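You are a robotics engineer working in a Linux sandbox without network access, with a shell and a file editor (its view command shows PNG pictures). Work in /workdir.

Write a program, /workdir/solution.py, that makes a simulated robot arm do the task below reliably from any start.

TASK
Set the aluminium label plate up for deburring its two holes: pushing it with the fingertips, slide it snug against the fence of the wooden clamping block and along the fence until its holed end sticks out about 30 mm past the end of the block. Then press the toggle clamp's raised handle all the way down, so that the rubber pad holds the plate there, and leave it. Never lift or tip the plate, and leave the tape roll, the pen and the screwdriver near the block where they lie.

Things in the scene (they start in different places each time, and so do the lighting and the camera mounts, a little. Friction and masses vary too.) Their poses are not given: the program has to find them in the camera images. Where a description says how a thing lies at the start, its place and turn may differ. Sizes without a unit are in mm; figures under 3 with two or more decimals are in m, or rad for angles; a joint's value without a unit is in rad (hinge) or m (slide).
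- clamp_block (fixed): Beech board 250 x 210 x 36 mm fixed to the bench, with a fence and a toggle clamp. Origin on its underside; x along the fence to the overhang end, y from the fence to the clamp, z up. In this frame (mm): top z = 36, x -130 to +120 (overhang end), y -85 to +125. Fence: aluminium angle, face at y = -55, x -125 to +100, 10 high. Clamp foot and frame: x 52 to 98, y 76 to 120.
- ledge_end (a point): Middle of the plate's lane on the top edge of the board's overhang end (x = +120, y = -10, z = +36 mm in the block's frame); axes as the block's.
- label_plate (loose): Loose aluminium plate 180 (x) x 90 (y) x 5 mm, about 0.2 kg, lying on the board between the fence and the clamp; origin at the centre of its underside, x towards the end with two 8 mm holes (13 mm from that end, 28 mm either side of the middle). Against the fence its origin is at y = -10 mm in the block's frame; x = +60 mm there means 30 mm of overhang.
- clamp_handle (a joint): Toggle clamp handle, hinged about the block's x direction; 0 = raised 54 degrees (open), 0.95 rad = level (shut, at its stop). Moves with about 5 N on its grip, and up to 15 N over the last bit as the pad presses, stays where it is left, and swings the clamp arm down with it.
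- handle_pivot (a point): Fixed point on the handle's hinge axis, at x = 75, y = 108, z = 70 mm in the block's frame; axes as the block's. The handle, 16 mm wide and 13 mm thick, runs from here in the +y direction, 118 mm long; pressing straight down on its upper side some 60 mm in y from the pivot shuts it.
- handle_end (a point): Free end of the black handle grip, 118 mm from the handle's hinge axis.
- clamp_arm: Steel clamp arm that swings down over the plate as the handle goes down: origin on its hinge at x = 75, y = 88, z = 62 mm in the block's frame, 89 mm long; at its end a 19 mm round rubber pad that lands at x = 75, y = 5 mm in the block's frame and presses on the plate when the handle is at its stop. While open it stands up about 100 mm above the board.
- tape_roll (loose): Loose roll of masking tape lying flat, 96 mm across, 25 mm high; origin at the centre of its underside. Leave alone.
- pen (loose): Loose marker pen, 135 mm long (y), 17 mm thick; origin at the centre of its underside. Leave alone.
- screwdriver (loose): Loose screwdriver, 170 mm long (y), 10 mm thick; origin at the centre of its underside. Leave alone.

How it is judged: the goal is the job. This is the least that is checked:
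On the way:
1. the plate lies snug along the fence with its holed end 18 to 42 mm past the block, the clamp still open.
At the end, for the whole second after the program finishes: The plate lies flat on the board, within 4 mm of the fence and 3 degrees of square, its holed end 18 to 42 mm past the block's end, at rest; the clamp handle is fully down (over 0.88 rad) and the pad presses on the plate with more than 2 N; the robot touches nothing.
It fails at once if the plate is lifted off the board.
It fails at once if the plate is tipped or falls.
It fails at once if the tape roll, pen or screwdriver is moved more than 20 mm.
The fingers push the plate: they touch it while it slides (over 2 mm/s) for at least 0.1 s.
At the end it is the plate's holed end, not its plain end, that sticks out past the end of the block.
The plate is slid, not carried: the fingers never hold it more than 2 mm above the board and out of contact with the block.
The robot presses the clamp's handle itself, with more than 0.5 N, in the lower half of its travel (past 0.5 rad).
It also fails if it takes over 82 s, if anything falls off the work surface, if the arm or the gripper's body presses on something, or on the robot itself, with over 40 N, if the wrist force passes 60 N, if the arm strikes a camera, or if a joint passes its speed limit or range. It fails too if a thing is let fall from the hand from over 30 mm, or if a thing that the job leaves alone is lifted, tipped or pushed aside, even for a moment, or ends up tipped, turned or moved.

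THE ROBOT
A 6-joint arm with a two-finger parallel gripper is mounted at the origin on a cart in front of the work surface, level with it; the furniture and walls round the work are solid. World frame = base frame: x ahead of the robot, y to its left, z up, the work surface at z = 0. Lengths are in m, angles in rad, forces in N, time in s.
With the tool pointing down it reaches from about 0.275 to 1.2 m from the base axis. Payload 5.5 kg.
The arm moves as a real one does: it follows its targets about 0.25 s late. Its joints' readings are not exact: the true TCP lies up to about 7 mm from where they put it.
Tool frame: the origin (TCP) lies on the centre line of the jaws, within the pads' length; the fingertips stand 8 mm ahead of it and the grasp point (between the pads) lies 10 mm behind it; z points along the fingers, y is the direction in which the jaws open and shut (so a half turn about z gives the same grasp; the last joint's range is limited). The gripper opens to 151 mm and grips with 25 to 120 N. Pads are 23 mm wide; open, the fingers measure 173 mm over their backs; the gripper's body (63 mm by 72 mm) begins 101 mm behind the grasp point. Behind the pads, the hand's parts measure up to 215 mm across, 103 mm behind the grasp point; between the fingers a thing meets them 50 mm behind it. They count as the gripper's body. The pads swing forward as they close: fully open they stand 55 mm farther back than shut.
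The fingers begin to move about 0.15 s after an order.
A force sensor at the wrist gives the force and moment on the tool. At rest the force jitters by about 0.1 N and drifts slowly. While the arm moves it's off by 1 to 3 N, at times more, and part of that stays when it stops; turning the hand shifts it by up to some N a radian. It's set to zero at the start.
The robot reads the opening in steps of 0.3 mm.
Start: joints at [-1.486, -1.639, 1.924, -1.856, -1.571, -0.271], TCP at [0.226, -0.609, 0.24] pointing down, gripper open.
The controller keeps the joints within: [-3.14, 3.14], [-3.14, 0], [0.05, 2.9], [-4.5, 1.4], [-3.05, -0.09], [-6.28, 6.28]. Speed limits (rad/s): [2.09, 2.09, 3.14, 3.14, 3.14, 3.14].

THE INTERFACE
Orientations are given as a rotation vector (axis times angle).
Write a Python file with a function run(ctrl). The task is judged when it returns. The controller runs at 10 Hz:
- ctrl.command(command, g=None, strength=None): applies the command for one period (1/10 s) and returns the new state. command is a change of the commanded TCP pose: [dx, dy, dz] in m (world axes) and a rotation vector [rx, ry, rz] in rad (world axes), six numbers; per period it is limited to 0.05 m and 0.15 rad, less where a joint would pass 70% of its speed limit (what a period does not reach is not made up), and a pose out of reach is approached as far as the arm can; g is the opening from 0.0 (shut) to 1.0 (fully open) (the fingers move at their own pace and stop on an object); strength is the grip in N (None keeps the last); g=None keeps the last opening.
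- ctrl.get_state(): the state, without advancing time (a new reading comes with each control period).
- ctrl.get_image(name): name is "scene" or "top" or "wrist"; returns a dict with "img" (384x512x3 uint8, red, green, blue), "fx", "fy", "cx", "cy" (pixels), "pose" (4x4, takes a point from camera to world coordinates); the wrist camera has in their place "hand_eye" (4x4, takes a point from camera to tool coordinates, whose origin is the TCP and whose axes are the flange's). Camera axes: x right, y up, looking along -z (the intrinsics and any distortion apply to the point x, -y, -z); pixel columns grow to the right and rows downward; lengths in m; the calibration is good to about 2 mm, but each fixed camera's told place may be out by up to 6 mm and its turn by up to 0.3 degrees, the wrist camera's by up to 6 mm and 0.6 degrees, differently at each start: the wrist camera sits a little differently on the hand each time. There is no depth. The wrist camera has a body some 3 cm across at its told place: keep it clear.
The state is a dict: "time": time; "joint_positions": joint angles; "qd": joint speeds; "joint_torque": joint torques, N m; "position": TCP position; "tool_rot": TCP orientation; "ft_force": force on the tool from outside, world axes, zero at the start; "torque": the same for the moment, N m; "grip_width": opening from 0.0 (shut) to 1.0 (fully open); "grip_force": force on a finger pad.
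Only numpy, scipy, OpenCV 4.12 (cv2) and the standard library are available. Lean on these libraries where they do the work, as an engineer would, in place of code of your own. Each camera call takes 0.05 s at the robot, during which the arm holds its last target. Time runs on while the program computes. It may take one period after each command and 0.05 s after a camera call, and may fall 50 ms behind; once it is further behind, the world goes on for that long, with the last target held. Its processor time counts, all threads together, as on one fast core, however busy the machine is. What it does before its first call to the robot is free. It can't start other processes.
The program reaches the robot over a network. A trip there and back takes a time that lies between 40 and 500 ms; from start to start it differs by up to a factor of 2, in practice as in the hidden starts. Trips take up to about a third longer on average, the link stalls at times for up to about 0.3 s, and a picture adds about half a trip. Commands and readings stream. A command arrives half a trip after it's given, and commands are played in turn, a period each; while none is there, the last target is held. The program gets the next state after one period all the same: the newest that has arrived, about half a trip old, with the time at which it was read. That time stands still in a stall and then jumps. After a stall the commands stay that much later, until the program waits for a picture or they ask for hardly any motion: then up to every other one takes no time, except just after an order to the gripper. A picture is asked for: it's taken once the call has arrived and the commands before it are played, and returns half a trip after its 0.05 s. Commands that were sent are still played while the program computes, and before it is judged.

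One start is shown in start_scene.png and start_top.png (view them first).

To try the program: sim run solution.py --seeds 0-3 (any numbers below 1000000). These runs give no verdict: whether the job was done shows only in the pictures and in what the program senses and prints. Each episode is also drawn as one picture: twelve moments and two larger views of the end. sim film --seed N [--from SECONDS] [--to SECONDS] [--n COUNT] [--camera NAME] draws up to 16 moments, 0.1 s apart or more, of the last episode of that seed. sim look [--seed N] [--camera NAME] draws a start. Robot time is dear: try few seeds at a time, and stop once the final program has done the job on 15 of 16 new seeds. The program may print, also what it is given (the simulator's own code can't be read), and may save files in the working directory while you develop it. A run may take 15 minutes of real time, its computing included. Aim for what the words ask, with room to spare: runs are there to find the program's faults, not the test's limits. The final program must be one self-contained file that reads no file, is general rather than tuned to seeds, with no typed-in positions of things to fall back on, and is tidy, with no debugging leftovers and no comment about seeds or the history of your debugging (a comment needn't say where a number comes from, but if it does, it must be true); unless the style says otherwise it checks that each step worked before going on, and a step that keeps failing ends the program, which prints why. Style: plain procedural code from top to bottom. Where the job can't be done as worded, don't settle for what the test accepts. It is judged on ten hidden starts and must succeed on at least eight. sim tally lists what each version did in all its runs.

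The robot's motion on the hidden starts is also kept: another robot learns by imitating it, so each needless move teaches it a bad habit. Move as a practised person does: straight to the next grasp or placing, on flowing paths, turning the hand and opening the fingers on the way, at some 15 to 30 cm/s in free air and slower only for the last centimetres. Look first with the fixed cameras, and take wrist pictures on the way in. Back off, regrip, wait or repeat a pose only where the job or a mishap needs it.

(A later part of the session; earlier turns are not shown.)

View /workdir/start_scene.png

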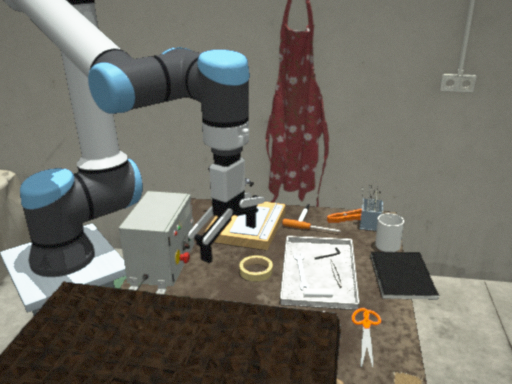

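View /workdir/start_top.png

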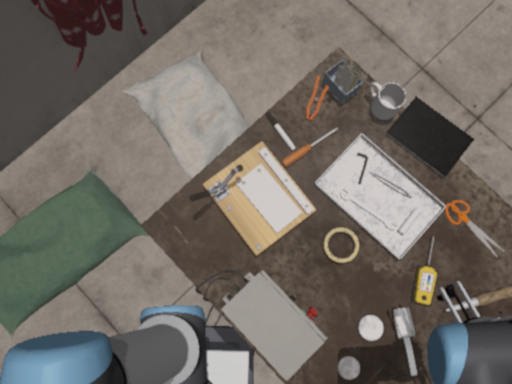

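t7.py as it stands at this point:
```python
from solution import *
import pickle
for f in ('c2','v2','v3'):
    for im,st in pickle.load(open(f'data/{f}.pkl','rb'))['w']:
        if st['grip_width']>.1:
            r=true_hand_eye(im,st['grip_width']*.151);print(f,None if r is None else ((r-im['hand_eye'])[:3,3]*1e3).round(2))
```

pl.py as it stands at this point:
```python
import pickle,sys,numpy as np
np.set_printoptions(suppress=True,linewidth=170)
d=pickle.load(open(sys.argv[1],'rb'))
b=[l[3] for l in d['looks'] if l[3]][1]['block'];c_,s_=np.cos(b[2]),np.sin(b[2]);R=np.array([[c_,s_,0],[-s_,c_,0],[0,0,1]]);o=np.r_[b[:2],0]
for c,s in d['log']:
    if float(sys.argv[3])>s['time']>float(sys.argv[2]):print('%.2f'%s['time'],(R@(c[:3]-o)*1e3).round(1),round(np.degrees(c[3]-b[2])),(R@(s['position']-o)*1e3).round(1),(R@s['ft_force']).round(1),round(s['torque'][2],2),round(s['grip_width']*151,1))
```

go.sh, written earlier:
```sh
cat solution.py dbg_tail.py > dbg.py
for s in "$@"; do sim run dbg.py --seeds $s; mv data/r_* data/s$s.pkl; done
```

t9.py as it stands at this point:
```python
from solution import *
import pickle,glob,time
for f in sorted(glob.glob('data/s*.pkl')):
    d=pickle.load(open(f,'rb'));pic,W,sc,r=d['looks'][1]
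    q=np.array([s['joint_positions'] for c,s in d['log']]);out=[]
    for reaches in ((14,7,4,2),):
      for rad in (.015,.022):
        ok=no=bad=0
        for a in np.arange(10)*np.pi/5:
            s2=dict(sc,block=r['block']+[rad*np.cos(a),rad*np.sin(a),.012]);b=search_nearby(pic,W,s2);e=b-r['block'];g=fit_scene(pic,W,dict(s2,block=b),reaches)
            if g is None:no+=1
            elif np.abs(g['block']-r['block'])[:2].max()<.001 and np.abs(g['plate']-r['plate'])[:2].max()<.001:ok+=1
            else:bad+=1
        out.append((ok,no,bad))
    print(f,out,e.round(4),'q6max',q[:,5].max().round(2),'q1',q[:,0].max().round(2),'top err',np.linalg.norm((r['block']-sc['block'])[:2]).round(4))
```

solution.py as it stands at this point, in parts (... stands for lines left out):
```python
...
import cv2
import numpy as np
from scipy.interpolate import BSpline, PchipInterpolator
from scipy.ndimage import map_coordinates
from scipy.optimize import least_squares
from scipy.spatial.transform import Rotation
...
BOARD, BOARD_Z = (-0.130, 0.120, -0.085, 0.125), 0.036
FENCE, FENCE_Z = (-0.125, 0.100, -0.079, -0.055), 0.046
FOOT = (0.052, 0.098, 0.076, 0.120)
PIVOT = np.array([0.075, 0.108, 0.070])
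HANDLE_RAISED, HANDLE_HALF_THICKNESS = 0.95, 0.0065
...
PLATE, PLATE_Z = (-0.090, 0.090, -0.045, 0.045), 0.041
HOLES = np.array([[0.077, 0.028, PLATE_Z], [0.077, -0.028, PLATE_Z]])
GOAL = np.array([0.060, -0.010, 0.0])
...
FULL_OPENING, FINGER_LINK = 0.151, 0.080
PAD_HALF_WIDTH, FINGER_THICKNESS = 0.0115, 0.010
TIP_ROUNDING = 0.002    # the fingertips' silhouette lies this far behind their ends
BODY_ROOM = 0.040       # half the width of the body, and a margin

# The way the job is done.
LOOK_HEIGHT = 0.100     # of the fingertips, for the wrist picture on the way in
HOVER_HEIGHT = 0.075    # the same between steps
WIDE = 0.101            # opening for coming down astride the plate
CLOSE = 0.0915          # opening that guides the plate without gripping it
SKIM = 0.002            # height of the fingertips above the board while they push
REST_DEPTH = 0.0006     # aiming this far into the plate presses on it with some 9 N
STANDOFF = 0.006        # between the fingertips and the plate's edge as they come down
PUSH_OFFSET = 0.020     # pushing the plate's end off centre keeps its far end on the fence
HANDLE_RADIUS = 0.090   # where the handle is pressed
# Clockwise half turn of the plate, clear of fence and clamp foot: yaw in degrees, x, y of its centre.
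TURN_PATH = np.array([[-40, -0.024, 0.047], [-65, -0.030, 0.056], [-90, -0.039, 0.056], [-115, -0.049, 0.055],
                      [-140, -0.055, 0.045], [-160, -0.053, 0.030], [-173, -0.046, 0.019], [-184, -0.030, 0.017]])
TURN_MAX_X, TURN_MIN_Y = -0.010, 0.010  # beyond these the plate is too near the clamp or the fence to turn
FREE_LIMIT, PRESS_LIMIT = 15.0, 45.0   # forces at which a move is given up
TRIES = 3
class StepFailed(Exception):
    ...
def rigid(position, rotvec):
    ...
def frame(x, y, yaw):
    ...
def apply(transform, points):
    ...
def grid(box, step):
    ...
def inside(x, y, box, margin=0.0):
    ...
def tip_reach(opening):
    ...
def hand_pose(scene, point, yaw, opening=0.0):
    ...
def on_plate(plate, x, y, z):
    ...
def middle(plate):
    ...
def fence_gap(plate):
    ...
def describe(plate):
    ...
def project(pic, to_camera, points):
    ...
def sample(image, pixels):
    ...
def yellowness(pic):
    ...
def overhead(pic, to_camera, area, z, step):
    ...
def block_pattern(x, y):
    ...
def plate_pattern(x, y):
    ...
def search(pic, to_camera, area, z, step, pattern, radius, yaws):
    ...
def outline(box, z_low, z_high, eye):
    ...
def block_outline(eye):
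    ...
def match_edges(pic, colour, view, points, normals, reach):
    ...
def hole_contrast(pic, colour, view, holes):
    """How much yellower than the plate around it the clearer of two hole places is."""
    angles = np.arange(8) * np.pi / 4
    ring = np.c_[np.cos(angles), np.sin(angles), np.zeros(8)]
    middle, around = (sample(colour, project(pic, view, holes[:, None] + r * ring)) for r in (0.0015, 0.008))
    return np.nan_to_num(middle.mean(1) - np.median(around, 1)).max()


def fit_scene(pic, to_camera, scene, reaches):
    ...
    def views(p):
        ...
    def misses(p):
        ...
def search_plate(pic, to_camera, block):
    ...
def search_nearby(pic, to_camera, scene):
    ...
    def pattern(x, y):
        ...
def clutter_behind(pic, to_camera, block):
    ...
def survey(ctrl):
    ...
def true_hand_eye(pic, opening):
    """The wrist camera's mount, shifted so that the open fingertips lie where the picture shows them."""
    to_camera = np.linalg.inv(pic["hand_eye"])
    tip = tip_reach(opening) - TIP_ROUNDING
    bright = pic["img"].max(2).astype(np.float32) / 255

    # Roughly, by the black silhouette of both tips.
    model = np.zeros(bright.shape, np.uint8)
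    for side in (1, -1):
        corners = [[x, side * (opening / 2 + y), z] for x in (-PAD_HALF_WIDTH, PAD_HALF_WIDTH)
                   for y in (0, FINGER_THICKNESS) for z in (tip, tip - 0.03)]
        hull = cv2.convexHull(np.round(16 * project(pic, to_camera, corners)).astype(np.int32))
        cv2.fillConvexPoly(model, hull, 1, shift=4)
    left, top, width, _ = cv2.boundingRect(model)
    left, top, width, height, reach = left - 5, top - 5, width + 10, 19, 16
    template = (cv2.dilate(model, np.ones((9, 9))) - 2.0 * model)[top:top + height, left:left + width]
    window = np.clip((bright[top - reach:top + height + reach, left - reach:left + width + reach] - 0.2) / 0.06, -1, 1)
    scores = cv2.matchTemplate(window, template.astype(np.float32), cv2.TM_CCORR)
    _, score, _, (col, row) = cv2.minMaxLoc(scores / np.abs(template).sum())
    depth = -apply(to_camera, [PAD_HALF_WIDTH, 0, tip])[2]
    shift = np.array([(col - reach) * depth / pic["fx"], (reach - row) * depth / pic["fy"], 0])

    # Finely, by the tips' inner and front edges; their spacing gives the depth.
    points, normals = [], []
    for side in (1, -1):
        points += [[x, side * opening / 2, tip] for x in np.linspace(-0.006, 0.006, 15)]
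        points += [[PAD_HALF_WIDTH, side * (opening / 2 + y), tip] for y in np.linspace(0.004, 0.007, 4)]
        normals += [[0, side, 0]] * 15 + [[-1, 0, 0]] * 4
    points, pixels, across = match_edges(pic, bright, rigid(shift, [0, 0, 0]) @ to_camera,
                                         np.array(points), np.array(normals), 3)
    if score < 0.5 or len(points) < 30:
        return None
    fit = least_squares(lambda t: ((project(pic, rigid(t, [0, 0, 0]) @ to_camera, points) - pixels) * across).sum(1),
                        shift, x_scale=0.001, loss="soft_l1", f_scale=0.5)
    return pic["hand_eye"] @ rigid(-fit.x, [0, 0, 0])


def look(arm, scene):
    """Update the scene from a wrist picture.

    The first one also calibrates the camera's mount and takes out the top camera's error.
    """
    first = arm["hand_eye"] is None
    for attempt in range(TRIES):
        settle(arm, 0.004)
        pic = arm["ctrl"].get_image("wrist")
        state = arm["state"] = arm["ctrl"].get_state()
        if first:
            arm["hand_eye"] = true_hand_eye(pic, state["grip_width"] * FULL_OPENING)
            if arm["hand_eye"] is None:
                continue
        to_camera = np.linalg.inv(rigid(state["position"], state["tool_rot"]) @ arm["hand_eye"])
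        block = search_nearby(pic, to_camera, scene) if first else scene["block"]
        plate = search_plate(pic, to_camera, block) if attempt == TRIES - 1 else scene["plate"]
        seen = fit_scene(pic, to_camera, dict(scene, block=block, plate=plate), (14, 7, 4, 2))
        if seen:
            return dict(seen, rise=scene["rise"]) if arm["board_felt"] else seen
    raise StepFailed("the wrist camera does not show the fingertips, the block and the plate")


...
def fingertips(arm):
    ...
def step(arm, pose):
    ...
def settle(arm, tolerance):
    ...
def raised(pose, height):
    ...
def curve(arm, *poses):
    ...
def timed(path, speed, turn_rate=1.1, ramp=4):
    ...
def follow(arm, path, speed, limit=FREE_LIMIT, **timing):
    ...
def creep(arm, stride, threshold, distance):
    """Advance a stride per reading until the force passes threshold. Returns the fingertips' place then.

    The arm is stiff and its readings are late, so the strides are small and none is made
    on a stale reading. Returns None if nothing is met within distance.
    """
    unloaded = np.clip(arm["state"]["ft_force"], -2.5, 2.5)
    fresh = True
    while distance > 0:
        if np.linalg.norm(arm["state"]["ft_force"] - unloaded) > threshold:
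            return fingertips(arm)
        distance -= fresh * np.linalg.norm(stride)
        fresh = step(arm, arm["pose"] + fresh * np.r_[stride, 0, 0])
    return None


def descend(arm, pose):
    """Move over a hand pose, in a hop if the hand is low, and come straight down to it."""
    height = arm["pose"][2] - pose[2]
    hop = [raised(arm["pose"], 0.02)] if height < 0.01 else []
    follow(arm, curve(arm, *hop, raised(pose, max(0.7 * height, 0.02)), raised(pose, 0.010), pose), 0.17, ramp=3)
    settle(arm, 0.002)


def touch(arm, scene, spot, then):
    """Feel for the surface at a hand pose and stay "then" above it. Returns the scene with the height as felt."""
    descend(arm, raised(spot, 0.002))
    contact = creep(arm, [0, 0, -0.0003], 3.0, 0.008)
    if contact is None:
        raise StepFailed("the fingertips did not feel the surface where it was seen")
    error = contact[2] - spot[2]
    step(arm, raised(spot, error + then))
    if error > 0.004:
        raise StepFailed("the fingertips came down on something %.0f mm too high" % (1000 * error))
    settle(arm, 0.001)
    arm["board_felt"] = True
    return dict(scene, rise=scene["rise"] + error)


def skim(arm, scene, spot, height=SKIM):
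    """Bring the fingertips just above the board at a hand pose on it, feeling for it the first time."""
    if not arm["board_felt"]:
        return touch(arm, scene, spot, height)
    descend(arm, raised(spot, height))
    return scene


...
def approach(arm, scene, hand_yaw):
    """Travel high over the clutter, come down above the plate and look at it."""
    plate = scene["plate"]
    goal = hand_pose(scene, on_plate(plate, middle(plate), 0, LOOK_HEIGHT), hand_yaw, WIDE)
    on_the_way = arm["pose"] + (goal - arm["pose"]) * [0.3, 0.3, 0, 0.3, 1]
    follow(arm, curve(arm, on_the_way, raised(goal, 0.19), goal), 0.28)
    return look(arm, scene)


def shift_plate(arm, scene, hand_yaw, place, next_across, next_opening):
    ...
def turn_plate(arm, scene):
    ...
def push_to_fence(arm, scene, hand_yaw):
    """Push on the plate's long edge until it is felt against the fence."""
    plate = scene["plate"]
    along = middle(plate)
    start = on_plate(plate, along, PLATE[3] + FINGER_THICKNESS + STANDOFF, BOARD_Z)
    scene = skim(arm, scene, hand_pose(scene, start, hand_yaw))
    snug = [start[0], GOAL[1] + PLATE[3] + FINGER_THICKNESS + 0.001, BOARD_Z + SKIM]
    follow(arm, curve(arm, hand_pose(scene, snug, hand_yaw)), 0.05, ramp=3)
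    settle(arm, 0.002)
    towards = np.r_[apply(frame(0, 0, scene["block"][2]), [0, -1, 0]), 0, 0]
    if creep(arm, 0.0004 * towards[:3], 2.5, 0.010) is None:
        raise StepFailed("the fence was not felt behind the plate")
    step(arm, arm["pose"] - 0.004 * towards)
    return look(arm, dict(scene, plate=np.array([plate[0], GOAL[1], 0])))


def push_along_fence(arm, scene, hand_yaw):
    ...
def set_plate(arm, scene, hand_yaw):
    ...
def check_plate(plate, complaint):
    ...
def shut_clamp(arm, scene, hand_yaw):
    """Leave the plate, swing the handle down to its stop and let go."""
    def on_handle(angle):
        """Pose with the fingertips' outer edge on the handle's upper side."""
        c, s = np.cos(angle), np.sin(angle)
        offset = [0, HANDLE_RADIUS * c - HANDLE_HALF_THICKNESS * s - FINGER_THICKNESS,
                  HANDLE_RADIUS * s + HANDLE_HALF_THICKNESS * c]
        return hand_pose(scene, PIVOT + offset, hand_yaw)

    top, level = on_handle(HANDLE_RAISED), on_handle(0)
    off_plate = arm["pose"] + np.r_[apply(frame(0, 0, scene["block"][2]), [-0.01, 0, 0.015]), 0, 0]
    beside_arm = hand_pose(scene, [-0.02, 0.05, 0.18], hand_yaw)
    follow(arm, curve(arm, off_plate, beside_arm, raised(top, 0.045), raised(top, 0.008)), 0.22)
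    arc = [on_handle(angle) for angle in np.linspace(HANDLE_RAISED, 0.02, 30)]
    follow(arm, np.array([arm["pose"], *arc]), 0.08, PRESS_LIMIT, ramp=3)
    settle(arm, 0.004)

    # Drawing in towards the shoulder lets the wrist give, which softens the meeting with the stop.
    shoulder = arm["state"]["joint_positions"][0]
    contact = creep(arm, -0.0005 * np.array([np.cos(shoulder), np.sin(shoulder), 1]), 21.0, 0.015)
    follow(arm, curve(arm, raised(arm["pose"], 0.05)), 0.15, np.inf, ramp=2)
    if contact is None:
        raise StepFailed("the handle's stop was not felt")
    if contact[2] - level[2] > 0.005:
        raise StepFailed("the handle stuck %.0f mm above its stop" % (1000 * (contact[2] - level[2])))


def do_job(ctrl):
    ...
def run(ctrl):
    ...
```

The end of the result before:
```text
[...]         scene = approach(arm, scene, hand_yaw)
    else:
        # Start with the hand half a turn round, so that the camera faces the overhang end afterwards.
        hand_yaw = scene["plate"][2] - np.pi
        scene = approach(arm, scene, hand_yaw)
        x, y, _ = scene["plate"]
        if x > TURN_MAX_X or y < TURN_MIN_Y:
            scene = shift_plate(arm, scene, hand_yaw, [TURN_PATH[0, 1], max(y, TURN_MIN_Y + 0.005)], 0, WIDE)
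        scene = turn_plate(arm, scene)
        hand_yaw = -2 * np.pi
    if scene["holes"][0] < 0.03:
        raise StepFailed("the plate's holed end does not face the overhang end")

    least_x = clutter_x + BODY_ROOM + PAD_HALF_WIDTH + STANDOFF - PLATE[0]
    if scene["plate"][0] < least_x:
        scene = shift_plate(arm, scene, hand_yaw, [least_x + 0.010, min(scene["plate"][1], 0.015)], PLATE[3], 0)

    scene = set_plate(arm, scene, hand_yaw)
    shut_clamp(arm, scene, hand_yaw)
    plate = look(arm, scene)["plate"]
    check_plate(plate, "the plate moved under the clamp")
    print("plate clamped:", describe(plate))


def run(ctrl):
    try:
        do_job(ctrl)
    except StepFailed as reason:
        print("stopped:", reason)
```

```bash
cd /workdir; python3 - <<'E'
s=open('solution.py').read()
def rep(a,b):
    global s
    assert s.count(a)==1,a; s=s.replace(a,b)
rep('''    fresh = True
    while distance > 0:
        if np.linalg.norm(arm["state"]["ft_force"] - unloaded) > threshold:
            return fingertips(arm)
        distance -= fresh * np.linalg.norm(stride)
''','''    length, fresh = np.linalg.norm(stride), True
    while distance > 0:
        if np.dot(unloaded - arm["state"]["ft_force"], stride) / length > threshold:
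            return fingertips(arm)
        distance -= fresh * length
''')
rep('until the force passes threshold. Returns the fingertips\' place then.','until the force against it passes threshold. Returns the fingertips\' place.')
rep('middle, around = (','centre, around = (');rep('middle.mean(1)','centre.mean(1)')
s=s.replace('board_felt','height_felt')
rep('''"""Feel for the surface at a hand pose and stay "then" above it. Returns the scene with the height as felt."""''','''"""Feel for the surface at a hand pose, then stay at a height above it. Returns the scene, its rise corrected."""''')
rep('spot, then)','spot, height)');rep('error + then','error + height')
rep('''    contact = creep(arm, -0.0005 * np.array([np.cos(shoulder), np.sin(shoulder), 1]), 21.0, 0.015)''','''    contact = creep(arm, -0.0005 * np.array([np.cos(shoulder), np.sin(shoulder), 1]), 20.0, 0.015)''')
open('solution.py','w').write(s)
E
sim run solution.py --seeds 100-103
```

```text
seed 100: ran (5.03 s, 0.12 s of it while the program computed)
  peaks (forces smoothed over 0.04 s; joint_speed as a share of its limit): {'wrist_N': 1.3, 'joint_speed': 0.24}
  printed:
    stopped: the wrist camera does not show the fingertips, the block and the plate
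seed 101: ran (19.05 s, 0.26 s of it while the program computed)
  peaks (forces smoothed over 0.04 s; joint_speed as a share of its limit): {'wrist_N': 29.97, 'joint_speed': 0.23}
  printed:
    plate clamped: overhang 30.8 mm, gap to the fence 0.5 mm, 0.1 degrees off square
seed 102: ran (18.98 s, 0.32 s of it while the program computed)
  peaks (forces smoothed over 0.04 s; joint_speed as a share of its limit): {'wrist_N': 31.05, 'joint_speed': 0.25}
  printed:
    plate clamped: overhang 30.9 mm, gap to the fence 0.5 mm, -0.1 degrees off square
seed 103: ran (5.15 s, 0.12 s of it while the program computed)
  peaks (forces smoothed over 0.04 s; joint_speed as a share of its limit): {'wrist_N': 1.35, 'joint_speed': 0.23}
  printed:
    stopped: the wrist camera does not show the fingertips, the block and the plate
seed 100 drawn, picture: /workdir/pics/film_19_100.png
seed 101 drawn, picture: /workdir/pics/film_19_101.png
seed 102 drawn, picture: /workdir/pics/film_19_102.png
seed 103 drawn, picture: /workdir/pics/film_19_103.png
4 run
```

```bash
cd /workdir; bash go.sh 100 103; cat > t10.py <<'E'
from solution import *
import pickle
out=[]
for f in (100,103):
    d=pickle.load(open(f'data/s{f}.pkl','rb'));pic,o,r=d['he']
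    out.append(np.vstack([cv2.resize(pic['img'][...,::-1],None,fx=2,fy=2),cv2.resize(pic['img'][190:260,170:375,::-1],(1024,350),interpolation=0)]))
    print(o,pic['img'][218:224,195:215].max(2),pic['img'][218:224,340:360].max(2),sep='\n')
cv2.imwrite('m.png',np.hstack(out))
E
python3 t10.py
```

View /workdir/m.png

```text
seed 100: ran (5.03 s, 0.12 s of it while the program computed)
  peaks (forces smoothed over 0.04 s; joint_speed as a share of its limit): {'wrist_N': 1.3, 'joint_speed': 0.24}
  printed:
    t 0 (array([ 0.5447, -0.1932,  0.5677]), array([-0.0066,  0.0052,  0.0576]), np.float64(0.0057), array([0.0526, 0.0003], dtype=float32))
    he None
    he None
    he None
    stopped: the wrist camera does not show the fingertips, the block and the plate
seed 100 drawn, picture: /workdir/pics/film_20_100.png
1 run
seed 103: ran (5.15 s, 0.12 s of it while the program computed)
  peaks (forces smoothed over 0.04 s; joint_speed as a share of its limit): {'wrist_N': 1.35, 'joint_speed': 0.23}
  printed:
    t 0 (array([ 0.5002, -0.2566,  0.8945]), array([-0.01  , -0.0006,  0.0191]), np.float64(0.0071), array([ 0.0619, -0.0002], dtype=float32))
    he None
    he None
    he None
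    stopped: the wrist camera does not show the fingertips, the block and the plate
seed 103 drawn, picture: /workdir/pics/film_21_103.png
1 run
0.10113194960212202
[[ 61  63  65  65  62  62  61  60  63  61  63  63  59  60  63  63  91 110
  111 112]
 [ 63  58  65  62  60  62  60  60  58  61  63  62  64  62  65  65  92 110
  111 109]
 [ 63  58  60  62  63  59  62  63  62  62  64  65  62  59  64  62  93 107
  111 108]
 [ 57  63  62  64  62  60  62  60  63  62  64  64  59  62  64  59  91 108
  111 110]
 [ 62  62  59  58  57  63  60  63  59  61  62  63  61  61  56  62  78 107
  110 112]
 [ 63  60  62  59  62  59  64  61  61  64  61  59  60  57  59  60  80 106
  110 109]]
[[161 161 158 159 162 163  88  69  69  64  65  66  67  64  64  65  64  61
   63  64]
 [162 160 159 160 161 160  84  70  68  67  66  67  66  66  62  63  66  64
   63  60]
 [162 157 157 160 160 140  79  70  71  65  64  67  64  66  67  63  63  62
   64  63]
 [161 158 158 159 161 138  78  68  68  68  63  66  61  64  64  64  65  64
   61  59]
 [162 159 158 160 164 135  78  65  65  68  67  62  65  62  65  60  61  62
   63  61]
 [161 157 158 158 164 112  75  64  65  64  64  62  64  64  60  62  60  62
   61  61]]
0.10113194960212202
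[[126 101  54  51  48  53  49  53  51  47  50  51  53  51  49  50  55  52
   52  54]
 [123  65  47  48  44  48  50  49  48  51  51  52  51  51  55  55  51  50
   51  51]
 [100  52  46  48  48  44  47  46  46  46  47  51  48  52  48  50  51  51
   51  55]
 [ 68  49  43  49  45  48  50  45  43  48  48  49  50  47  53  48  53  51
   51  45]
 [ 56  47  42  45  43  46  47  48  47  41  48  48  46  46  50  52  50  47
   46  51]
 [ 40  43  44  42  42  43  42  43  47  45  45  43  47  41  49  47  48  51
   43  51]]
[[154 145 143 142 128  91  88  92 165 142  71  58  55  55  59  57  57  53
   55  51]
 [154 146 141 140 112  90  93 106 165 134  68  58  59  57  59  56  57  55
   51  54]
 [152 147 142 141 105  93  89 110 164 114  62  56  56  51  53  52  56  51
   57  53]
 [151 144 142 140 109  90  90 124 166 109  63  54  56  57  56  53  53  54
   55  55]
 [150 141 140 141 109  91  86 140 167  90  60  52  56  53  54  51  55  50
   54  50]
 [151 142 141 141 105  90  88 149 166  86  59  52  53  52  55  50  52  51
   52  51]]
```

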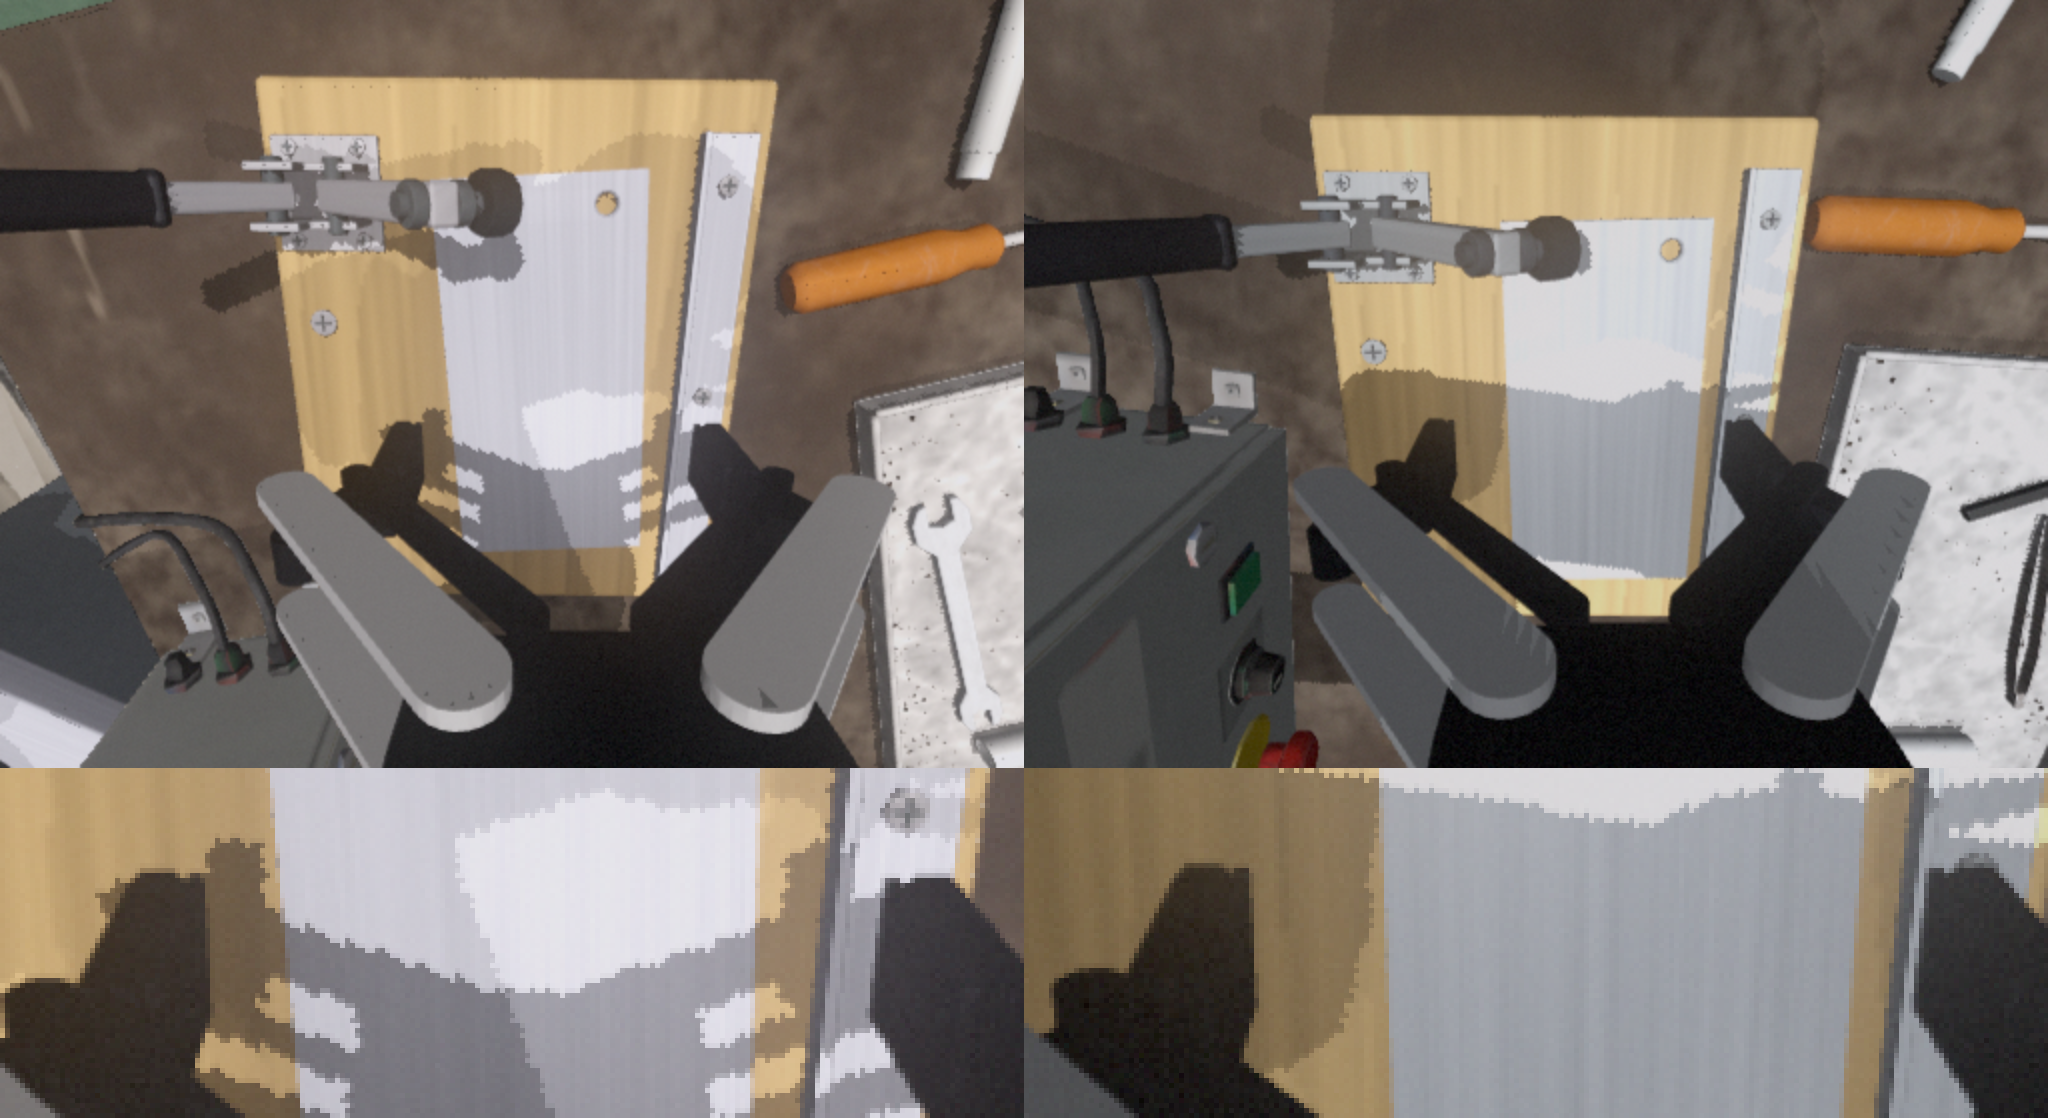

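```bash
cd /workdir; python3 - <<'E'
s=open('solution.py').read()
def sub(a,b,new):
    global s
    i=s.index(a);j=s.index(b,i);s=s[:i]+new+s[j:]
def rep(a,b):
    global s
    assert s.count(a)==1,a; s=s.replace(a,b)
sub('    template = (cv2.dilate','    depth = ','''    tips = model[top:top + height, left:left + width]
    window = np.log(bright[top - reach:top + height + reach, left - reach:left + width + reach] + 0.1)
    scores = cv2.matchTemplate(window, 1 - tips.astype(np.float32), cv2.TM_CCOEFF_NORMED,
                               mask=cv2.dilate(tips, np.ones((9, 9))))
    _, score, _, (col, row) = cv2.minMaxLoc(np.nan_to_num(scores))
''')
rep('np.array(normals), 3)','np.array(normals), 2)')
rep('''    goal = hand_pose(scene, on_plate(plate, middle(plate), 0, LOOK_HEIGHT), hand_yaw, WIDE)''','''    goal = hand_pose(scene, [plate[0] + middle(plate), LOOK_Y, LOOK_HEIGHT], hand_yaw, WIDE)''')
rep('HOVER_HEIGHT = 0.075    # the same between steps\n','HOVER_HEIGHT = 0.075    # the same between steps\nLOOK_Y = 0.030          # from here the camera sees both fingertips against plate or wood\n')
open('solution.py','w').write(s)
E
sed 's/^    depth = -apply/    print(round(score,2),end=" ");depth = -apply/; s/^    if score < 0.5 or/    print(len(points),end=" ")\n    if score < 0.5 or/' solution.py > sol_t.py; cat > t7.py <<'E'
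from sol_t import *
import pickle,glob
for f in sorted(glob.glob('data/s*.pkl')):
    pic,o,r0=pickle.load(open(f,'rb'))['he']
    r=true_hand_eye(pic,o);print(f,*[None if r is None else ((r-pic['hand_eye'])[:3,3]*1e3).round(2) for r in (r,r0)])
E
python3 t7.py; bash go.sh 100 103
```

```text
0.85 38 data/s0.pkl [ 3.45 -1.08  1.17] [ 2.6  -1.08  3.17]
0.79 38 data/s10.pkl [ 3.93  4.27 -3.22] [ 3.77  4.31 -3.44]
0.84 38 data/s100.pkl [ 4.05  0.4  -0.22] None
0.89 38 data/s103.pkl [ 3.06 -2.74 -0.99] None
0.9 38 data/s2.pkl [ 4.68 -1.18 -0.83] [ 3.71 -1.18  1.2 ]
0.93 38 data/s24.pkl [-4.49  5.   -3.07] [-4.5   5.   -3.07]
0.89 38 data/s29.pkl [ 3.17 -0.24  2.13] [ 3.14 -0.24  2.13]
0.9 38 data/s32.pkl [-0.36  1.18  1.67] [-0.37  1.18  1.67]
0.88 38 data/s36.pkl [-0.78 -1.95 -3.47] [-0.92 -1.95 -3.47]
0.86 38 data/s46.pkl [-4.08  0.88 -1.2 ] [-4.08  0.88 -1.2 ]
seed 100: ran (18.3 s, 0.12 s of it while the program computed)
  peaks (forces smoothed over 0.04 s; joint_speed as a share of its limit): {'wrist_N': 30.65, 'joint_speed': 0.24}
  printed:
    t 0 (array([ 0.5447, -0.1932,  0.5677]), array([-0.0066,  0.0052,  0.0576]), np.float64(0.0057), array([0.0526, 0.0003], dtype=float32))
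    he [ 4.0555  0.4068 -0.2508]
    t 3.3 (array([ 0.5511, -0.1877,  0.5608]), array([-0.0061,  0.0056,  0.0542]), np.float64(0.0044), array([0.1779, 0.0027], dtype=float32))
    creep 5.0 6.0 contact-start [ 0.1 -0.  -2.1] [-1.7  0.9  5. ]
    creep 7.5 7.8 contact-start [-0.1  0.2 -0.1] [-2.4  4.9  4.2]
    t 7.8 (array([ 0.5508, -0.1876,  0.5602]), array([-0.0086, -0.0095, -0.0016]), np.float64(0.0052), array([0.1724, 0.0002], dtype=float32))
    t 11.2 (array([ 0.5519, -0.1877,  0.5609]), array([ 0.0583, -0.0092, -0.0028]), np.float64(0.0043), array([0.    , 0.0004], dtype=float32))
    creep 14.7 15.9 contact-start [-0.8  0.4 -1.6] [ 9.  -1.1 25. ]
    t 16.8 (array([ 0.55  , -0.1875,  0.5617]), array([ 0.0604, -0.0099, -0.0016]), np.float64(0.0071), array([0.    , 0.0004], dtype=float32))
    plate clamped: overhang 30.4 mm, gap to the fence 0.3 mm, -0.1 degrees off square
seed 100 drawn, picture: /workdir/pics/film_22_100.png
1 run
seed 103: ran (19.29 s, 0.46 s of it while the program computed)
  peaks (forces smoothed over 0.04 s; joint_speed as a share of its limit): {'wrist_N': 29.59, 'joint_speed': 0.24}
  printed:
    t 0 (array([ 0.5002, -0.2566,  0.8945]), array([-0.01  , -0.0006,  0.0191]), np.float64(0.0071), array([ 0.0619, -0.0002], dtype=float32))
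    he [ 2.9863 -2.673  -1.1955]
    t 3.5 (array([ 0.5031, -0.2716,  0.8898]), array([-0.0108, -0.0004,  0.02  ]), np.float64(0.0055), array([0.1572, 0.    ], dtype=float32))
    creep 5.4 7.0 contact-start [ 0.1 -0.1 -3.3] [-3.9  4.1 12.2]
    creep 8.2 8.5 contact-start [-0.2  0.2 -0.1] [-2.8  1.8  2.4]
    t 8.6 (array([ 0.503 , -0.2717,  0.8897]), array([-0.0116, -0.0096, -0.0014]), np.float64(0.0054), array([0.1524, 0.0024], dtype=float32))
    t 12.1 (array([ 0.5036, -0.2714,  0.8904]), array([ 0.0585, -0.0092, -0.0033]), np.float64(0.0043), array([ 0.    , -0.0001], dtype=float32))
    creep 15.7 16.9 contact-start [-0.9  0.7 -1.8] [ 6.9 -5.7 25.1]
    t 17.8 (array([ 0.5024, -0.2715,  0.8923]), array([ 0.0607, -0.0096,  0.0014]), np.float64(0.0084), array([0.0165, 0.    ], dtype=float32))
    plate clamped: overhang 30.7 mm, gap to the fence 0.5 mm, 0.1 degrees off square
seed 103 drawn, picture: /workdir/pics/film_23_103.png
1 run
```

```bash
cd /workdir; sed -i 's/FINGER_THICKNESS + 0.001, BOARD_Z/FINGER_THICKNESS + 0.002, BOARD_Z/' solution.py; awk 'length>120{print FILENAME":"FNR": "length}' solution.py; sim run solution.py --seeds 200-207 | grep -v drawn
```

```text
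seed 200: ran (19.39 s, 0.23 s of it while the program computed)
  peaks (forces smoothed over 0.04 s; joint_speed as a share of its limit): {'wrist_N': 34.79, 'joint_speed': 0.24}
  printed:
    plate clamped: overhang 31.9 mm, gap to the fence -0.0 mm, 0.1 degrees off square
seed 201: ran (19.79 s, 0.16 s of it while the program computed)
  peaks (forces smoothed over 0.04 s; joint_speed as a share of its limit): {'wrist_N': 30.91, 'joint_speed': 0.24}
  printed:
    plate clamped: overhang 30.4 mm, gap to the fence 0.5 mm, -0.1 degrees off square
seed 202: ran (19.19 s, 0.32 s of it while the program computed)
  peaks (forces smoothed over 0.04 s; joint_speed as a share of its limit): {'wrist_N': 30.1, 'joint_speed': 0.23}
  printed:
    plate clamped: overhang 30.7 mm, gap to the fence 0.5 mm, -0.0 degrees off square
seed 203: ran (19.32 s, 0.2 s of it while the program computed)
  peaks (forces smoothed over 0.04 s; joint_speed as a share of its limit): {'wrist_N': 35.73, 'joint_speed': 0.25}
  printed:
    plate clamped: overhang 30.7 mm, gap to the fence 0.3 mm, -0.1 degrees off square
seed 204: ran (19.9 s, 0.28 s of it while the program computed)
  peaks (forces smoothed over 0.04 s; joint_speed as a share of its limit): {'wrist_N': 30.38, 'joint_speed': 0.26}
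  printed:
    plate clamped: overhang 30.8 mm, gap to the fence 0.3 mm, 0.0 degrees off square
seed 205: ran (18.97 s, 0.33 s of it while the program computed)
  peaks (forces smoothed over 0.04 s; joint_speed as a share of its limit): {'wrist_N': 30.91, 'joint_speed': 0.23}
  printed:
    plate clamped: overhang 30.8 mm, gap to the fence 0.5 mm, -0.1 degrees off square
seed 206: ran (19.8 s, 0.05 s of it while the program computed)
  peaks (forces smoothed over 0.04 s; joint_speed as a share of its limit): {'wrist_N': 33.31, 'joint_speed': 0.27}
  printed:
    plate clamped: overhang 31.7 mm, gap to the fence 0.5 mm, -0.1 degrees off square
seed 207: ran (26.94 s, 0.49 s of it while the program computed)
  peaks (forces smoothed over 0.04 s; joint_speed as a share of its limit): {'wrist_N': 27.98, 'joint_speed': 0.41}
  printed:
    plate clamped: overhang 31.0 mm, gap to the fence 0.4 mm, -0.1 degrees off square
8 run
```

```bash
cd /workdir; sim run solution.py --seeds 208-215 | grep -v drawn; python3 -c "
import cv2,glob,numpy as np
T=[]
for s in range(200,216):
    f=sorted(glob.glob(f'pics/film_*_{s}.png'))[-1];i=cv2.imread(f)
    a=cv2.resize(np.hstack([i[735:1065,250:600],i[775:1105,740:1090]]),(520,245));cv2.putText(a,str(s),(5,20),0,.7,(0,255,255),2);T.append(a)
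cv2.imwrite('m.png',np.vstack([np.hstack(T[k:k+4]) for k in range(0,16,4)]))"
```

View /workdir/m.png

```text
seed 208: ran (20.15 s, 0.45 s of it while the program computed)
  peaks (forces smoothed over 0.04 s; joint_speed as a share of its limit): {'wrist_N': 30.94, 'joint_speed': 0.26}
  printed:
    plate clamped: overhang 31.0 mm, gap to the fence 0.2 mm, -0.1 degrees off square
seed 209: ran (23.2 s, 0.09 s of it while the program computed)
  peaks (forces smoothed over 0.04 s; joint_speed as a share of its limit): {'wrist_N': 30.74, 'joint_speed': 0.25}
  printed:
    plate clamped: overhang 31.4 mm, gap to the fence 0.2 mm, -0.1 degrees off square
seed 210: ran (23.18 s, 0.26 s of it while the program computed)
  peaks (forces smoothed over 0.04 s; joint_speed as a share of its limit): {'wrist_N': 30.53, 'joint_speed': 0.27}
  printed:
    plate clamped: overhang 30.3 mm, gap to the fence -0.0 mm, -0.3 degrees off square
seed 211: ran (19.64 s, 0.11 s of it while the program computed)
  peaks (forces smoothed over 0.04 s; joint_speed as a share of its limit): {'wrist_N': 27.56, 'joint_speed': 0.24}
  printed:
    plate clamped: overhang 30.4 mm, gap to the fence 0.6 mm, -0.1 degrees off square
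seed 212: ran (19.0 s, 0.22 s of it while the program computed)
  peaks (forces smoothed over 0.04 s; joint_speed as a share of its limit): {'wrist_N': 28.93, 'joint_speed': 0.24}
  printed:
    plate clamped: overhang 29.7 mm, gap to the fence 0.6 mm, 0.2 degrees off square
seed 213: ran (20.02 s, 0.31 s of it while the program computed)
  peaks (forces smoothed over 0.04 s; joint_speed as a share of its limit): {'wrist_N': 30.72, 'joint_speed': 0.24}
  printed:
    plate clamped: overhang 31.0 mm, gap to the fence 0.3 mm, -0.2 degrees off square
seed 214: ran (19.43 s, 0.25 s of it while the program computed)
  peaks (forces smoothed over 0.04 s; joint_speed as a share of its limit): {'wrist_N': 29.94, 'joint_speed': 0.23}
  printed:
    plate clamped: overhang 30.5 mm, gap to the fence 1.0 mm, 0.1 degrees off square
seed 215: ran (19.61 s, 0.23 s of it while the program computed)
  peaks (forces smoothed over 0.04 s; joint_speed as a share of its limit): {'wrist_N': 30.2, 'joint_speed': 0.23}
  printed:
    plate clamped: overhang 30.9 mm, gap to the fence 0.6 mm, 0.1 degrees off square
8 run
```

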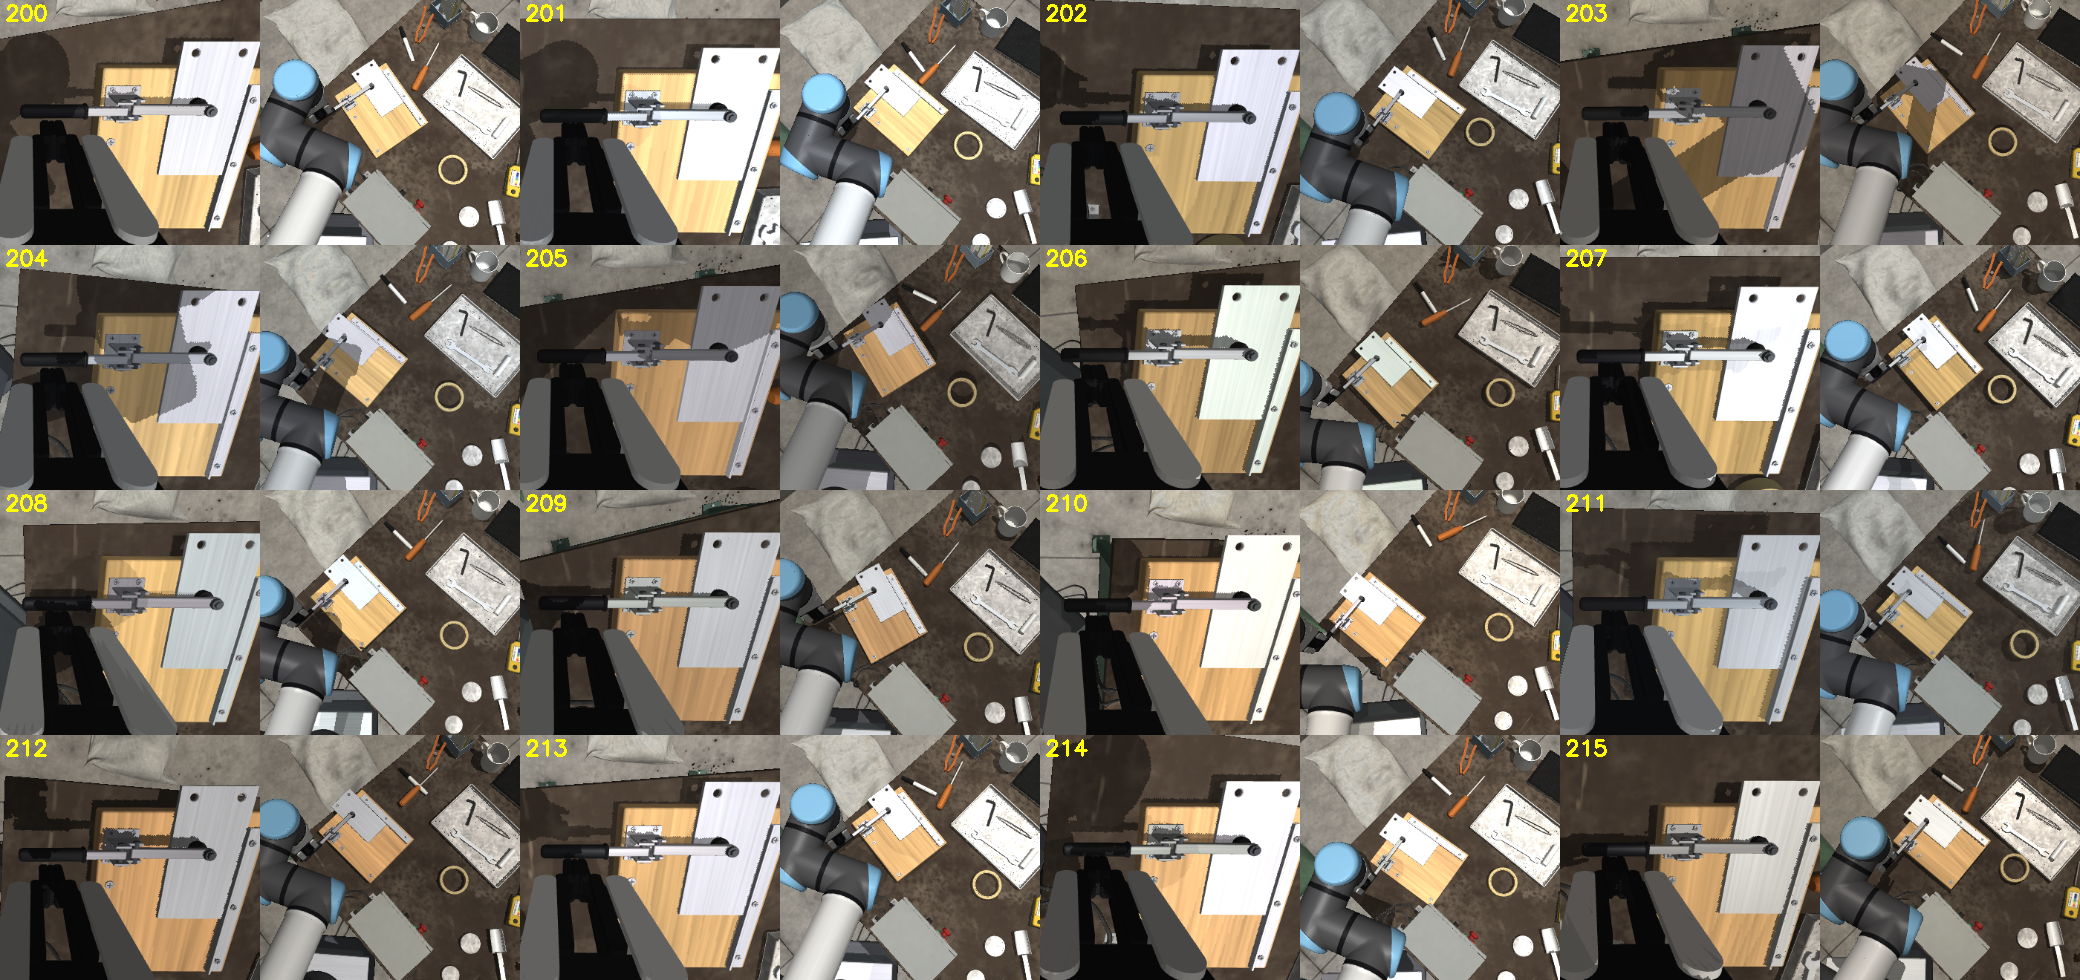

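```bash
cd /workdir; sim film --seed 207 --from 0 --to 26.9 --n 12 --camera top; sim film --seed 215 --from 16.6 --to 19.6 --n 8 --camera scene; sim tally | tail -8; sed -n '1,48p' solution.py | grep -n '#'; python3 -m pyflakes solution.py 2>&1 | head -3
```

```text
picture: /workdir/pics/part_4_207.png
picture: /workdir/pics/part_5_215.png
version 5, dbg.py: 2 runs, on seeds 0,2; peak wrist force 29 N, highest fall 3 mm, largest shift of a thing to be left alone 0 mm
version 6, dbg.py: 3 runs, on seeds 24,32,36; peak wrist force 60 N, highest fall 0 mm, largest shift of a thing to be left alone 0 mm
version 7, dbg.py: 3 runs, on seeds 29,32,46; peak wrist force 30 N, highest fall 0 mm, largest shift of a thing to be left alone 0 mm
version 8, dbg.py: 2 runs, on seeds 10,32; peak wrist force 30 N, highest fall 0 mm, largest shift of a thing to be left alone 0 mm
version 9, solution.py: 4 runs, on seeds 100-103; peak wrist force 31 N, highest fall 0 mm, largest shift of a thing to be left alone 0 mm
version 10, dbg.py: 2 runs, on seeds 100,103; peak wrist force 1 N, highest fall 0 mm, largest shift of a thing to be left alone 0 mm
version 11, dbg.py: 2 runs, on seeds 100,103; peak wrist force 31 N, highest fall 0 mm, largest shift of a thing to be left alone 0 mm
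version 12, solution.py as it stands: 16 runs, on seeds 200-215; peak wrist force 36 N, highest fall 0 mm, largest shift of a thing to be left alone 0 mm
13:# The block, in its own frame. Rectangles are (x0, x1, y0, y1).
20:# The plate, in its own frame, and its wanted (x, y, yaw) in the block's.
25:# The gripper.
28:TIP_ROUNDING = 0.002    # the fingertips' silhouette lies this far behind their ends
29:BODY_ROOM = 0.040       # half the width of the body, and a margin
31:# The way the job is done.
32:LOOK_HEIGHT = 0.100     # of the fingertips, for the wrist picture on the way in
33:HOVER_HEIGHT = 0.075    # the same between steps
34:LOOK_Y = 0.030          # from here the camera sees both fingertips against plate or wood
35:WIDE = 0.101            # opening for coming down astride the plate
36:CLOSE = 0.0915          # opening that guides the plate without gripping it
37:SKIM = 0.002            # height of the fingertips above the board while they push
38:REST_DEPTH = 0.0006     # aiming this far into the plate presses on it with some 9 N
39:STANDOFF = 0.006        # between the fingertips and the plate's edge as they come down
40:PUSH_OFFSET = 0.020     # pushing the plate's end off centre keeps its far end on the fence
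41:HANDLE_RADIUS = 0.090   # where the handle is pressed
42:# Clockwise half turn of the plate, clear of fence and clamp foot: yaw in degrees, x, y of its centre.
45:TURN_MAX_X, TURN_MIN_Y = -0.010, 0.010  # beyond these the plate is too near the clamp or the fence to turn
46:FREE_LIMIT, PRESS_LIMIT = 15.0, 45.0   # forces at which a move is given up
```

View /workdir/pics/part_4_207.png

View /workdir/pics/part_5_215.png

```bash
cd /workdir; sim tally; python3 pl.py data/s2.pkl 9.5 11.3 | head -3
```

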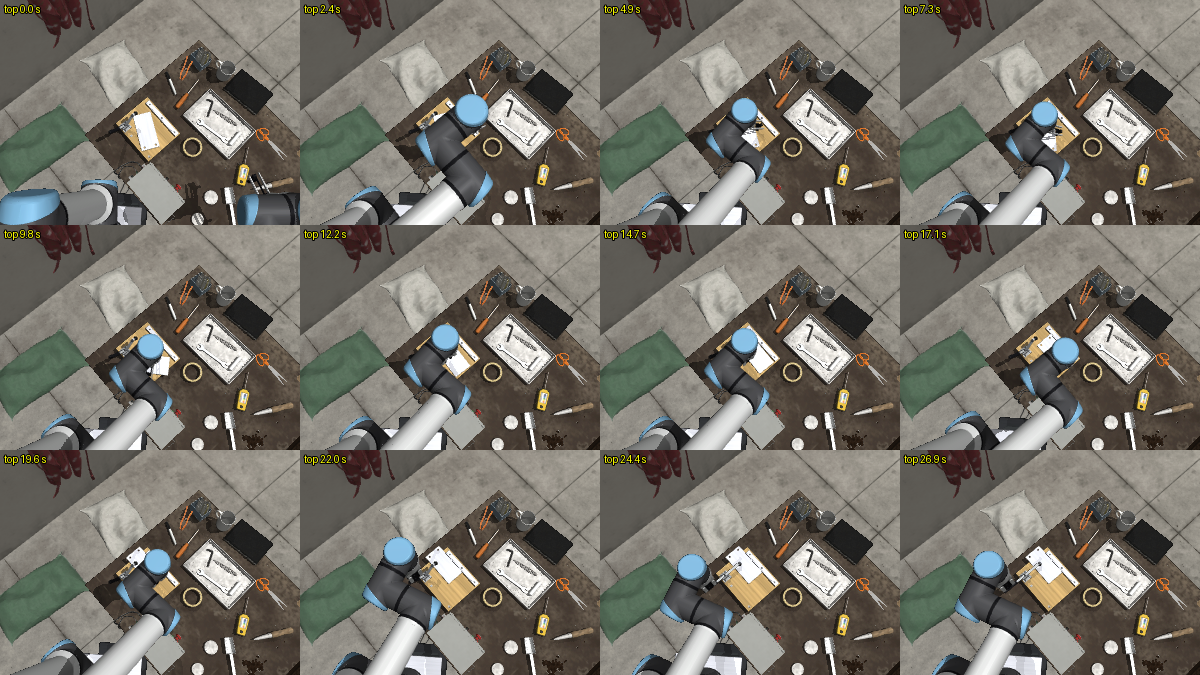

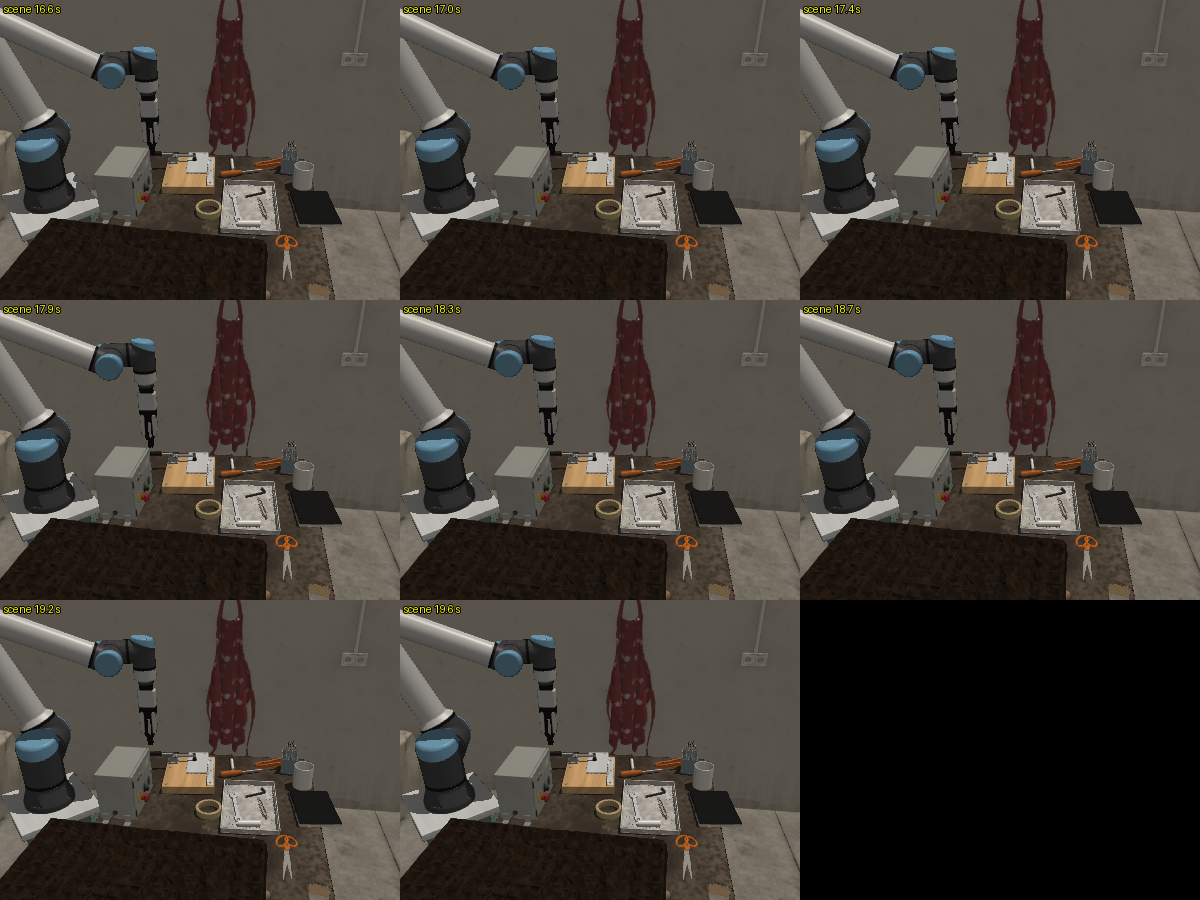

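```text
version 1, probe.py: 1 runs, on seeds 0; peak wrist force 0 N, highest fall 0 mm, largest shift of a thing to be left alone 0 mm
version 2, probe.py: 2 runs, on seeds 2-3; peak wrist force 1 N, highest fall 0 mm, largest shift of a thing to be left alone 0 mm
version 3, probe.py: 1 runs, on seeds 2; peak wrist force 23 N, highest fall 0 mm, largest shift of a thing to be left alone 0 mm
version 4, dbg.py: 1 runs, on seeds 0; peak wrist force 60 N, highest fall 0 mm, largest shift of a thing to be left alone 0 mm
version 5, dbg.py: 2 runs, on seeds 0,2; peak wrist force 29 N, highest fall 3 mm, largest shift of a thing to be left alone 0 mm
version 6, dbg.py: 3 runs, on seeds 24,32,36; peak wrist force 60 N, highest fall 0 mm, largest shift of a thing to be left alone 0 mm
version 7, dbg.py: 3 runs, on seeds 29,32,46; peak wrist force 30 N, highest fall 0 mm, largest shift of a thing to be left alone 0 mm
version 8, dbg.py: 2 runs, on seeds 10,32; peak wrist force 30 N, highest fall 0 mm, largest shift of a thing to be left alone 0 mm
version 9, solution.py: 4 runs, on seeds 100-103; peak wrist force 31 N, highest fall 0 mm, largest shift of a thing to be left alone 0 mm
version 10, dbg.py: 2 runs, on seeds 100,103; peak wrist force 1 N, highest fall 0 mm, largest shift of a thing to be left alone 0 mm
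version 11, dbg.py: 2 runs, on seeds 100,103; peak wrist force 31 N, highest fall 0 mm, largest shift of a thing to be left alone 0 mm
version 12, solution.py as it stands: 16 runs, on seeds 200-215; peak wrist force 36 N, highest fall 0 mm, largest shift of a thing to be left alone 0 mm
9.55 [-52.   37.7  42.2] -347 [-53.3  46.5  32.2] [ 0.3 -0.1 -0.7] 0.02 101.1
9.62 [-50.2  33.9  42.2] -352 [-53.4  44.9  32.2] [-0.7  0.3 -0.5] 0.03 101.1
9.74 [-48.2  30.3  42.2] -356 [-52.8  41.4  32.2] [ 0.2 -0.4 -0.8] 0.02 101.1
```

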